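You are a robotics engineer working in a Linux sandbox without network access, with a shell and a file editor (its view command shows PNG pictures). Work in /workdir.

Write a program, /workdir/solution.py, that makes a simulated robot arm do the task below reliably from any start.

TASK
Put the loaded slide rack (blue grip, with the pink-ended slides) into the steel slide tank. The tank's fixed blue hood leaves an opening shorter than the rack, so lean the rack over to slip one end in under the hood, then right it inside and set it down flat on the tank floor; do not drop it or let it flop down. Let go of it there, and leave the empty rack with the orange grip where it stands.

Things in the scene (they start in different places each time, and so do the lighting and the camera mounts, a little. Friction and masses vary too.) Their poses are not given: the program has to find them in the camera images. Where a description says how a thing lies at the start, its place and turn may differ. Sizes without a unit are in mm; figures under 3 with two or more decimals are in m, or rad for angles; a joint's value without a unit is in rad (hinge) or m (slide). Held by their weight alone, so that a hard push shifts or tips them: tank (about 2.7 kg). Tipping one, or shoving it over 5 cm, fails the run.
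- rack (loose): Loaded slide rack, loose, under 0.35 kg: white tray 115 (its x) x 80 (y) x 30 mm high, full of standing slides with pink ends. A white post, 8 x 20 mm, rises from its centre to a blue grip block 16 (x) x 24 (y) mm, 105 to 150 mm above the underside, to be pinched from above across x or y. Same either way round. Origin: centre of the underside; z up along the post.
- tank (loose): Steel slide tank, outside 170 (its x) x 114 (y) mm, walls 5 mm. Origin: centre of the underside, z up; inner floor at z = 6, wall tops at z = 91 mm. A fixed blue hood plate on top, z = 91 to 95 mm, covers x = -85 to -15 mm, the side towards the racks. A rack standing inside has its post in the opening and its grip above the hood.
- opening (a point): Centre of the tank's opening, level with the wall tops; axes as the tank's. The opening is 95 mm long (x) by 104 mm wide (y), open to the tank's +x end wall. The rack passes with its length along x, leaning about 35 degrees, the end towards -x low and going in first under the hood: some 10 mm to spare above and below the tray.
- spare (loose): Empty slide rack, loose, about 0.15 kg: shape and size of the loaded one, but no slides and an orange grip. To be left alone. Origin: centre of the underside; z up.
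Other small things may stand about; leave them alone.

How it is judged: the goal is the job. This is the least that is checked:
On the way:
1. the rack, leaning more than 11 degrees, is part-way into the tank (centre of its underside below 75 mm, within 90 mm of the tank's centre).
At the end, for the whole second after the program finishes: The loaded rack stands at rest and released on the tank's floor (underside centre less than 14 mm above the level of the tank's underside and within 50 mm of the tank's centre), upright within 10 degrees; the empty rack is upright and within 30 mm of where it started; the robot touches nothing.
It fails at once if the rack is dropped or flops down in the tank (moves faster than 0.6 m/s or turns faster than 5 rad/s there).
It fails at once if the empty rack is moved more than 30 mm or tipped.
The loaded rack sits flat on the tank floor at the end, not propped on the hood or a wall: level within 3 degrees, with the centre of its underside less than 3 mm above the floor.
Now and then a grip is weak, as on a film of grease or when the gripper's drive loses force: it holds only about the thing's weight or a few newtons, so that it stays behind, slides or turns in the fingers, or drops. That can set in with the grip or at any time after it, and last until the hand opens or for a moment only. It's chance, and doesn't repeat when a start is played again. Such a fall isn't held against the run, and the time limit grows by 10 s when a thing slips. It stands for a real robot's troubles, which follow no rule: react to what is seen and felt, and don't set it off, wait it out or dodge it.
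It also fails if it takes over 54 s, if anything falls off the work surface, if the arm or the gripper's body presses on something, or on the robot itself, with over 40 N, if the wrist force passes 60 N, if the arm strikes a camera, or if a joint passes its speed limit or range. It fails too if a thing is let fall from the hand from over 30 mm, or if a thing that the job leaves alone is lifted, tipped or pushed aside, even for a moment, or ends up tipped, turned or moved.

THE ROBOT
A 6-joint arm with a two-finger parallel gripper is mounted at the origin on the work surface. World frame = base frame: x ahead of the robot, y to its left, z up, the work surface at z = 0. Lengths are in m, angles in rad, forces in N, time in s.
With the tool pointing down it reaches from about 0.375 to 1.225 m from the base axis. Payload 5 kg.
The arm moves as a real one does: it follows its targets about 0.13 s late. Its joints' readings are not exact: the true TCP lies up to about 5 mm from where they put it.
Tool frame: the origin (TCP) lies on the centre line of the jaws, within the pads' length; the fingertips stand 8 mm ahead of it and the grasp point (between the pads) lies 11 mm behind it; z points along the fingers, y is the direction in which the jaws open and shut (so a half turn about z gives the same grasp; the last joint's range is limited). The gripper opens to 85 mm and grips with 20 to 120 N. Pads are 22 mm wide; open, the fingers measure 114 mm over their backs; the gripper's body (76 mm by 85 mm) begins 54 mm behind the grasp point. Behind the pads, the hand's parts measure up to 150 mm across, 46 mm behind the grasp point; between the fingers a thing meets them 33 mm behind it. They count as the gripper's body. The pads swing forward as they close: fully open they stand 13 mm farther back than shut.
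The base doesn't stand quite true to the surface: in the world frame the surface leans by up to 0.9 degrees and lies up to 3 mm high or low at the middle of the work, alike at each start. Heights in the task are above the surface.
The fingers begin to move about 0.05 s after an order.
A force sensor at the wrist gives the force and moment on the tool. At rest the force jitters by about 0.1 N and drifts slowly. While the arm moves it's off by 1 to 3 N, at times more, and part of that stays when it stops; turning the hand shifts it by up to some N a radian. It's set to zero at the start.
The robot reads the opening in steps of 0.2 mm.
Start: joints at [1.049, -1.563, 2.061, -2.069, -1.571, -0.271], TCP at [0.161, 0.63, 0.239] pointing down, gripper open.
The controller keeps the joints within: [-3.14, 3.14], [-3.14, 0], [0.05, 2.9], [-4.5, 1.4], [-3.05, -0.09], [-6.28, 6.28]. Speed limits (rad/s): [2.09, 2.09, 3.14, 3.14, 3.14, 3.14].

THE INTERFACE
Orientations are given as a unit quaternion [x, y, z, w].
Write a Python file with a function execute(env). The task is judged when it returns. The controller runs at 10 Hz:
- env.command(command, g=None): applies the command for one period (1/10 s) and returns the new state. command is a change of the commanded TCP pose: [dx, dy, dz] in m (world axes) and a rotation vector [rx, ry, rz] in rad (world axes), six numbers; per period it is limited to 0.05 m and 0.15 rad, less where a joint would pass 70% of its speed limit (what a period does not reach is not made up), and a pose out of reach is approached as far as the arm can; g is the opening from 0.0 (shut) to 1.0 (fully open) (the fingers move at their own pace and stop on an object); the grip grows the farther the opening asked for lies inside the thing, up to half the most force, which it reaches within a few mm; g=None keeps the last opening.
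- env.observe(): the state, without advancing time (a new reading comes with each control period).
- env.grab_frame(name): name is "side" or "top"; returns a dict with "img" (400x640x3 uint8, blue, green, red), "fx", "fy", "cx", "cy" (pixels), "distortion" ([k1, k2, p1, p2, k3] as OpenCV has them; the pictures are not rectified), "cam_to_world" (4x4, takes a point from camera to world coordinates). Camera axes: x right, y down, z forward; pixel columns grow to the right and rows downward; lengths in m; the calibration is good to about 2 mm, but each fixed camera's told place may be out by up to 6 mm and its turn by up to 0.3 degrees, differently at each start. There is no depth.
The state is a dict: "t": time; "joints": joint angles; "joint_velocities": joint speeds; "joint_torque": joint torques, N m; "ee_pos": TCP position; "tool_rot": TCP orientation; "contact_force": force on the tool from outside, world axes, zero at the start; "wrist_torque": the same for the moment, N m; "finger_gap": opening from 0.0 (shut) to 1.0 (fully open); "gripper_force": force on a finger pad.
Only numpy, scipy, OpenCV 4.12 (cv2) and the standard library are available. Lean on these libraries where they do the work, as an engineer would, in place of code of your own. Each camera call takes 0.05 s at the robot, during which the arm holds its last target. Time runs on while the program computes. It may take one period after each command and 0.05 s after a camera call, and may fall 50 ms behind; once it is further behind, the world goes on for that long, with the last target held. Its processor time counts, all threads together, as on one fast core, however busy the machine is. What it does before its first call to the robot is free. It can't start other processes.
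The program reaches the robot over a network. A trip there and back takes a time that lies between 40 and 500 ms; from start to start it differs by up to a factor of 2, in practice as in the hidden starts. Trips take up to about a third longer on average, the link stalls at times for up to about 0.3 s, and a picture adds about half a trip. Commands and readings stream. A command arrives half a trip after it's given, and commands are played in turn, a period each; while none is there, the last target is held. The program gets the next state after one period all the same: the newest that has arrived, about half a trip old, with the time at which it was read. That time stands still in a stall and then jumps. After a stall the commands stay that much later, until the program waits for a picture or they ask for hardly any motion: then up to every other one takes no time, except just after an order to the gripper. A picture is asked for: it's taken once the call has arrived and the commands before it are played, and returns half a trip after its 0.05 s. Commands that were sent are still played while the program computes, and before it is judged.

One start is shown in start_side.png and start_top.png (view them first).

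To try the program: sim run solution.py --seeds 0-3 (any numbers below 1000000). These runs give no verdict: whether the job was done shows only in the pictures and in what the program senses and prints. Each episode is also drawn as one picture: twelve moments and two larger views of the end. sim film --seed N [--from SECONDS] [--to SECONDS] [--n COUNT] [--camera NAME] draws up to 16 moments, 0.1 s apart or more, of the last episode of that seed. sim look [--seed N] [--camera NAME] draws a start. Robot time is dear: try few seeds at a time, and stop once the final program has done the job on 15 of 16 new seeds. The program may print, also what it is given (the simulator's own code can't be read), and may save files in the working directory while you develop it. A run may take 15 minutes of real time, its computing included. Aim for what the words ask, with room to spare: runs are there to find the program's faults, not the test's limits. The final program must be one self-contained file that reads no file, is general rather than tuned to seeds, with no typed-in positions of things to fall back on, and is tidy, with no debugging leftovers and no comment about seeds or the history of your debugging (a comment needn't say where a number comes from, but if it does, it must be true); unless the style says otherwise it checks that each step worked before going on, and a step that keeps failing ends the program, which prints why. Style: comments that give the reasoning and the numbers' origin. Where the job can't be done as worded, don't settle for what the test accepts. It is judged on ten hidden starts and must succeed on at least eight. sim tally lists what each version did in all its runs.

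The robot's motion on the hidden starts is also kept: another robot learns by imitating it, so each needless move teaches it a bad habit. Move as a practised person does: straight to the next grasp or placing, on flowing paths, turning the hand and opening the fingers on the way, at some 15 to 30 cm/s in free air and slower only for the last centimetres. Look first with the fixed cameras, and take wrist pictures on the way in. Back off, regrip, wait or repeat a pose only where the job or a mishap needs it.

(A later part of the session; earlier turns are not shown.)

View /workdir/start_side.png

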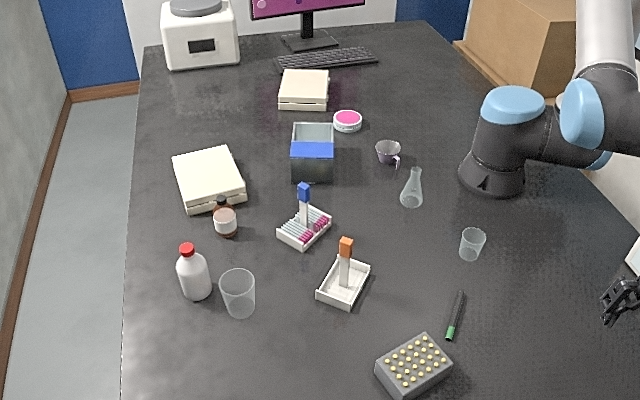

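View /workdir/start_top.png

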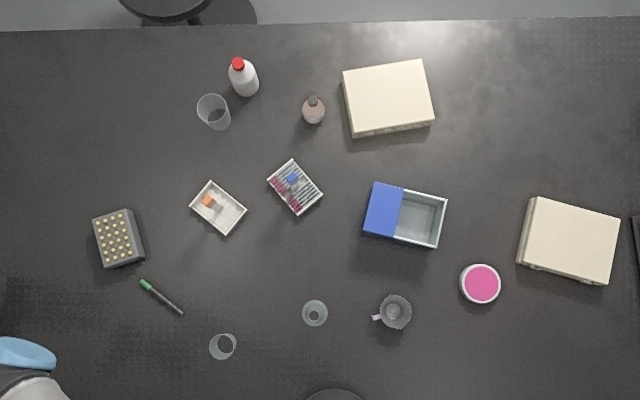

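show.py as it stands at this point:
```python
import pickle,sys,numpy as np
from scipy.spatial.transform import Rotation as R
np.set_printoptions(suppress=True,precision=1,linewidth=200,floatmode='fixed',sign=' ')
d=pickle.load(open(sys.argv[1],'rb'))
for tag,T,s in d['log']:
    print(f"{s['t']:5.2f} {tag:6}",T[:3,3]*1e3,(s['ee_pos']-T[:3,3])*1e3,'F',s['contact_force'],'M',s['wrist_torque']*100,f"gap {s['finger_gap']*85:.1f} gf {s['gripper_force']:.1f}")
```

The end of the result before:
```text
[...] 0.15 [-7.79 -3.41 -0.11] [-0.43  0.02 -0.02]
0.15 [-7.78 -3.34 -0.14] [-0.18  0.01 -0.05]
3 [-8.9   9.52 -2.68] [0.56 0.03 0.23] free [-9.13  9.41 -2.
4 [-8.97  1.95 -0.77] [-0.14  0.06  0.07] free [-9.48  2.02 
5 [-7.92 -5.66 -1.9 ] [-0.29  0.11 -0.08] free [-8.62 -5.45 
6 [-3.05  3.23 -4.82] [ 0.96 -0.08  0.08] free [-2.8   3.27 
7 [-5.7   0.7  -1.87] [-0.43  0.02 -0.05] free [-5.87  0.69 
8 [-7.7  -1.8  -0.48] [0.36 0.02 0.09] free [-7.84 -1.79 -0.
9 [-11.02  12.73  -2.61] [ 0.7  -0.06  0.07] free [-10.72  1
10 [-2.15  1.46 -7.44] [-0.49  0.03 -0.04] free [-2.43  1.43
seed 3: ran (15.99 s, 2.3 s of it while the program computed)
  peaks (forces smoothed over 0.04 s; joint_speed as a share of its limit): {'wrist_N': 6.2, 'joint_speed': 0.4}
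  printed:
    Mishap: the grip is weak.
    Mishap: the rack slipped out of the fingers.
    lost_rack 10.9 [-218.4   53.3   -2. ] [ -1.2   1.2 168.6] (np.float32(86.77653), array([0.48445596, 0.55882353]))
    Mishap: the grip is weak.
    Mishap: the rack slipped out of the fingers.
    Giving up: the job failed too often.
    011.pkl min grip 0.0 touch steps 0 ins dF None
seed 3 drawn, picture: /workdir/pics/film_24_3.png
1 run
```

```bash
cd /workdir; python3 show.py logs/011.pkl | tail -n +52 | awk '{print substr($0,1,42), substr($0,index($0,"F"))}' | cut -c1-130
```

View /workdir/pics/film_24_3.png

```text
Traceback (most recent call last):
  File "/workdir/show.py", line 4, in <module>
    d=pickle.load(open(sys.argv[1],'rb'))
ModuleNotFoundError: No module named 'program'
```

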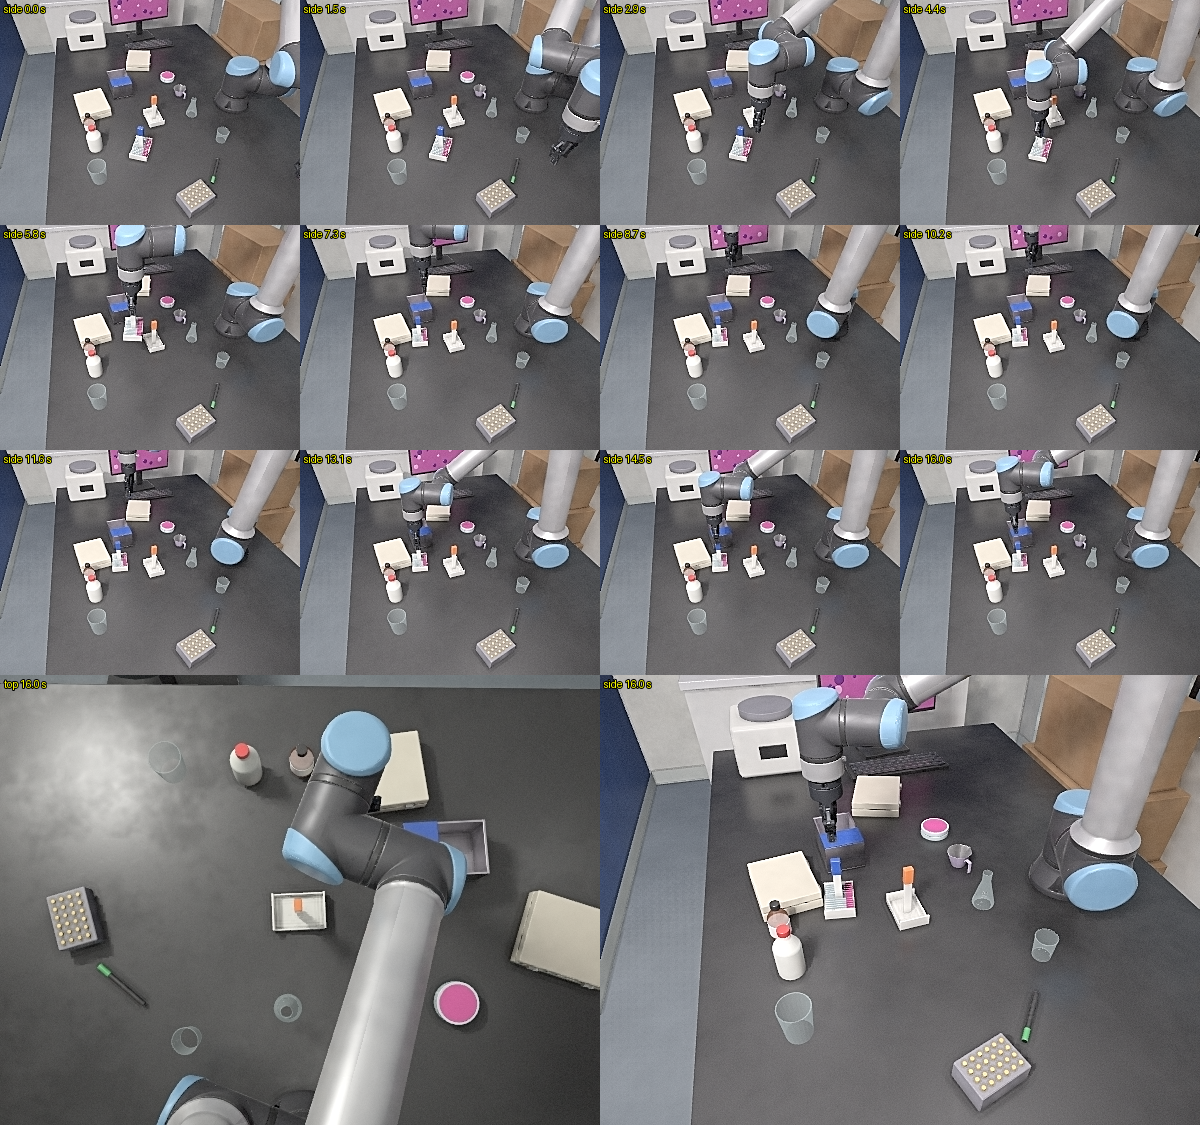

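```bash
cd /workdir; cp solution.py program.py; sed -i 's/args=a,/args=a if name!="follow_tank" else (),/' harness.py; python3 show.py logs/011.pkl | tail -n +52 | awk '{print substr($0,1,42), substr($0,index($0,"F"))}' | cut -c1-130
```

```text
 5.62 carry  [ 598.4  121.2  302.0] [-1.0  F [-0.5  1.0 -1.4] M [33.4 -3.4  1.6] gap 15.2 gf 58.6
 5.72 carry  [ 599.1   96.4  303.4] [-1.0  F [-1.4  1.6 -0.9] M [34.4 -3.3 -1.8] gap 15.2 gf 58.6
 5.82 carry  [ 599.7   71.3  304.6] [-0.8  F [-0.4 -0.1 -3.0] M [36.6 -3.1  0.7] gap 15.2 gf 58.6
 5.92 carry  [ 600.2   46.1  305.5] [-0.7  F [-2.5  0.9 -2.6] M [39.4 -3.1  0.2] gap 15.2 gf 58.6
 6.02 carry  [ 600.7   20.7  306.3] [-0.6  F [-1.2 -0.7 -0.8] M [28.5 -0.9  0.7] gap 25.4 gf 0.0
 6.12 carry  [601.2  -4.8 306.8] [-0.5 43. F [-0.2 -1.1  0.1] M [32.1 -1.0  0.8] gap 25.4 gf 0.0
 6.22 carry  [601.7 -30.3 307.3] [-0.4 43. F [-2.0  0.0 -0.3] M [36.9 -1.5 -0.1] gap 25.4 gf 0.0
 6.32 stand_at [601.7 -32.7 307.2] [ 0.1 2 F [-1.6 -1.8 -0.6] M [10.4 -1.4  0.7] gap 12.2 gf 0.0
 6.42 stand_at [601.7 -39.8 307.1] [  0.1  F [-0.6 -0.6 -0.7] M [27.1  0.4 -0.0] gap 0.2 gf 0.0
 6.52 release [601.7 -39.8 307.1] [ 0.0  5 F [-1.4 -1.0 -0.4] M [30.6  0.4 -0.3] gap 0.0 gf 0.0
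 6.62 release [601.7 -39.8 307.1] [ 0.0  1 F [-0.8 -0.3  0.1] M [32.9 -0.2  0.1] gap 13.2 gf 0.0
 6.72 release [601.7 -39.8 307.1] [ 0.0  0 F [-1.0 -0.0 -0.1] M [37.4 -2.0 -0.5] gap 28.1 gf 0.0
 6.82 find_again [601.5 -42.0 307.1] [ 0.2 F [-0.9  0.2  0.0] M [41.7  0.3 -0.1] gap 43.0 gf 0.0
 6.92 find_again [601.1 -48.4 307.1] [ 0.6 F [-0.5  0.6 -0.2] M [47.5 -0.7 -2.5] gap 48.0 gf 0.0
 7.02 find_again [600.1 -59.1 307.1] [ 1.3 F [-0.3  0.5 -0.0] M [49.4 -1.6 -0.9] gap 48.0 gf 0.0
 7.12 find_again [598.3 -74.0 307.1] [ 2.5 F [-0.1  1.4 -0.8] M [46.8 -2.4 -1.1] gap 48.0 gf 0.0
 7.22 find_again [595.3 -93.3 307.1] [ 4.1 F [-0.6  0.8 -0.8] M [41.2 -4.6  0.6] gap 48.0 gf 0.0
 7.32 find_again [ 591.0 -116.9  307.1] [  F [-1.1  0.5 -0.1] M [32.9 -2.4  0.7] gap 48.0 gf 0.0
 7.42 find_again [ 585.5 -142.1  307.1] [  F [-1.1 -2.3 -0.7] M [-20.2   2.5  -0.8] gap 48.0 gf 0.0
 7.52 find_again [ 579.4 -167.5  307.1] [1 F [ 0.4  1.9 -1.1] M [32.6 -5.2 -0.9] gap 48.0 gf 0.0
 7.62 find_again [ 572.1 -192.6  307.1] [1 F [-0.7  0.6 -0.5] M [13.0 -2.5 -0.0] gap 48.0 gf 0.0
 7.72 find_again [ 563.3 -217.2  307.1] [  F [-0.8 -1.1 -0.2] M [-1.1 -2.7  0.1] gap 48.0 gf 0.0
 7.82 find_again [ 553.1 -241.4  307.1] [  F [-1.3 -1.4  0.6] M [-1.8 -2.4  2.6] gap 48.0 gf 0.0
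 7.92 find_again [ 541.9 -265.1  307.1] [  F [-1.3  0.1  0.8] M [-3.5 -1.5 -1.0] gap 48.0 gf 0.0
 8.02 find_again [ 530.3 -286.9  307.1] [  F [-1.4 -0.4  0.7] M [-3.4 -1.3  0.6] gap 48.0 gf 0.0
 8.12 find_again [ 520.2 -304.6  307.1] [2 F [-0.2 -0.9  0.6] M [-3.9  0.8  0.8] gap 48.0 gf 0.0
 8.22 find_again [ 512.1 -318.1  307.1] [2 F [-2.1 -0.6 -0.5] M [-10.1   2.7   0.1] gap 48.0 gf 0.0
 8.32 find_again [ 506.1 -327.7  307.1] [1 F [-0.9 -1.0  0.4] M [-11.9   5.3   1.9] gap 48.0 gf 0.0
 8.42 find_again [ 502.4 -333.4  307.1] [  F [-1.2 -1.2 -0.2] M [-11.8   5.4  -0.7] gap 48.0 gf 0.0
 8.52 find_again [ 501.2 -335.3  307.1] [  F [-0.1 -0.8  0.2] M [-11.1   6.5  -0.2] gap 48.0 gf 0.0
11.04 pick   [ 502.2 -333.4  306.7] [-1.0  F [-0.8  0.0 -0.1] M [-3.5  3.2  1.1] gap 48.0 gf 0.0
11.14 pick   [ 505.2 -327.8  305.7] [-3.5  F [-0.9 -0.4 -0.5] M [-9.4  4.2  1.7] gap 48.0 gf 0.0
11.24 pick   [ 510.2 -318.4  303.7] [ -6.7 F [-1.6 -0.2  0.0] M [-11.5   5.9   1.1] gap 48.0 gf 0.0
11.34 pick   [ 517.2 -305.2  300.5] [-10.0 F [-1.3 -0.9  0.1] M [-11.0   4.3   0.2] gap 48.0 gf 0.0
11.44 pick   [ 526.2 -288.2  295.7] [-13.4 F [-1.7 -0.3  0.1] M [-10.6   6.4   1.3] gap 48.0 gf 0.0
11.54 pick   [ 537.2 -267.7  288.9] [-16.6 F [-1.6 -0.3  0.5] M [-9.6  6.1 -0.2] gap 48.0 gf 0.0
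11.64 pick   [ 548.6 -246.2  280.5] [-18.5 F [-0.2 -1.4  0.0] M [-7.5  3.2  0.2] gap 48.0 gf 0.0
11.74 pick   [ 560.0 -224.8  271.0] [-19.0 F [-0.5  0.8 -0.9] M [-1.8  0.5  0.2] gap 48.0 gf 0.0
11.84 pick   [ 571.4 -203.5  260.5] [-19.0 F [-0.7  0.7 -1.0] M [-0.8 -1.9  0.3] gap 48.0 gf 0.0
11.94 pick   [ 582.6 -182.3  249.0] [-18.9 F [-0.0  0.9 -0.2] M [ 0.7 -2.7  0.9] gap 48.0 gf 0.0
12.04 pick   [ 593.9 -161.2  236.8] [-18.8 F [-0.7 -0.2 -0.5] M [ 0.9 -0.7 -0.0] gap 48.0 gf 0.0
12.14 pick   [ 605.0 -140.3  223.9] [-18.7 F [-0.2 -0.2  0.9] M [ 0.7 -2.1  0.6] gap 48.0 gf 0.0
12.24 pick   [ 616.1 -119.4  210.4] [-18.5 F [-1.2 -0.0  1.0] M [ 1.3 -2.7  0.4] gap 48.0 gf 0.0
12.34 pick   [627.0 -99.1 197.1] [-18.3 -3 F [-1.0 -0.7  0.2] M [ 2.5 -3.9  1.3] gap 48.0 gf 0.0
12.44 pick   [636.3 -81.5 186.2] [-16.7 -3 F [-0.3 -0.1 -0.9] M [ 5.5 -5.5  0.4] gap 48.0 gf 0.0
12.54 pick   [643.3 -68.4 175.5] [-13.6 -2 F [-0.1  0.2 -0.0] M [10.8 -7.5  1.8] gap 48.0 gf 0.0
12.64 pick   [646.7 -61.9 163.5] [ -8.6 -1 F [ 0.1  0.3  0.2] M [ 15.5 -10.4  -0.1] gap 48.0 gf 0.0
12.74 pick   [646.8 -61.7 152.3] [-3.0 -6. F [ 0.1  1.3 -0.4] M [ 17.8 -10.9   1.2] gap 48.0 gf 0.0
12.84 pick   [646.7 -61.8 142.4] [-0.6 -1. F [-1.0  0.2 -0.3] M [10.1 -7.5 -0.2] gap 48.0 gf 0.0
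12.94 pick   [646.6 -61.9 133.5] [ 0.1 -0. F [ 0.0  0.5 -0.2] M [ 3.8 -4.4 -0.5] gap 48.0 gf 0.0
13.04 pick   [646.4 -62.2 125.4] [  0.4    F [-0.6 -0.3 -0.0] M [ 1.9 -3.6  0.7] gap 48.0 gf 0.0
13.14 pick   [646.2 -62.4 118.8] [  0.4    F [-0.7 -0.0 -0.3] M [ 1.0 -3.4 -0.8] gap 48.0 gf 0.0
13.24 pick   [646.0 -62.5 116.4] [ 0.2  0. F [-1.3 -0.4 -0.6] M [ 1.4 -3.4  0.6] gap 48.0 gf 0.0
13.34 grip   [646.0 -62.5 116.4] [ 0.0  0. F [-1.1 -0.2 -0.0] M [ 2.4 -4.5 -0.9] gap 48.0 gf 0.0
13.44 grip   [646.0 -62.5 116.4] [-0.1  0. F [-0.7 -0.1 -0.5] M [ 2.1 -3.5 -0.2] gap 34.8 gf 0.0
13.54 grip   [646.0 -62.5 116.4] [-0.0 -0. F [-2.2 -4.7  1.4] M [-92.3  22.0   3.0] gap 19.9 gf 1.0
13.64 grip   [646.0 -62.5 116.4] [ 0.1  0. F [-1.2  0.8  2.9] M [ 60.3   5.5   2.0] gap 15.2 gf 58.5
13.74 grip   [646.0 -62.5 116.4] [ 0.2  0. F [-1.2  0.7  2.7] M [ 61.6   4.7   2.4] gap 15.2 gf 58.5
13.84 carry  [646.0 -62.5 118.9] [ 0.1  0. F [-0.5  0.6  0.1] M [ 47.8 -14.2   1.9] gap 15.7 gf 25.5
13.94 carry  [646.0 -62.5 126.1] [-0.1  0. F [-0.9 -0.0 -2.1] M [11.8 -7.6 -0.7] gap 15.7 gf 13.3
14.04 carry  [646.0 -62.5 138.2] [ -0.2    F [-1.5  0.7 -2.0] M [17.6 -6.3 -0.7] gap 15.7 gf 13.1
14.14 stand_at [646.0 -62.5 140.5] [ -0.2  F [-2.2  0.3 -0.8] M [22.6 -3.5  0.1] gap 15.7 gf 11.4
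14.24 stand_at [646.0 -62.5 147.6] [  0.2  F [-0.9 -0.1 -1.4] M [21.2 -7.2 -0.5] gap 15.7 gf 8.8
14.34 stand_at [646.0 -62.5 159.5] [ -0.1  F [-0.6 -0.2 -2.3] M [14.9 -5.9 -0.6] gap 15.7 gf 12.0
14.44 stand_at [646.0 -62.5 176.1] [ -0.2  F [-0.9 -0.1 -2.4] M [-2.1 -3.7  0.3] gap 15.4 gf 12.8
14.54 stand_at [646.0 -62.5 196.9] [ -0.1  F [-0.8  0.1 -1.0] M [ 5.4 -5.9  0.8] gap 12.9 gf 0.0
14.64 stand_at [646.0 -62.5 218.3] [  0.1  F [-1.0 -0.6 -0.6] M [ 2.8 -3.8  0.6] gap 0.2 gf 0.0
```

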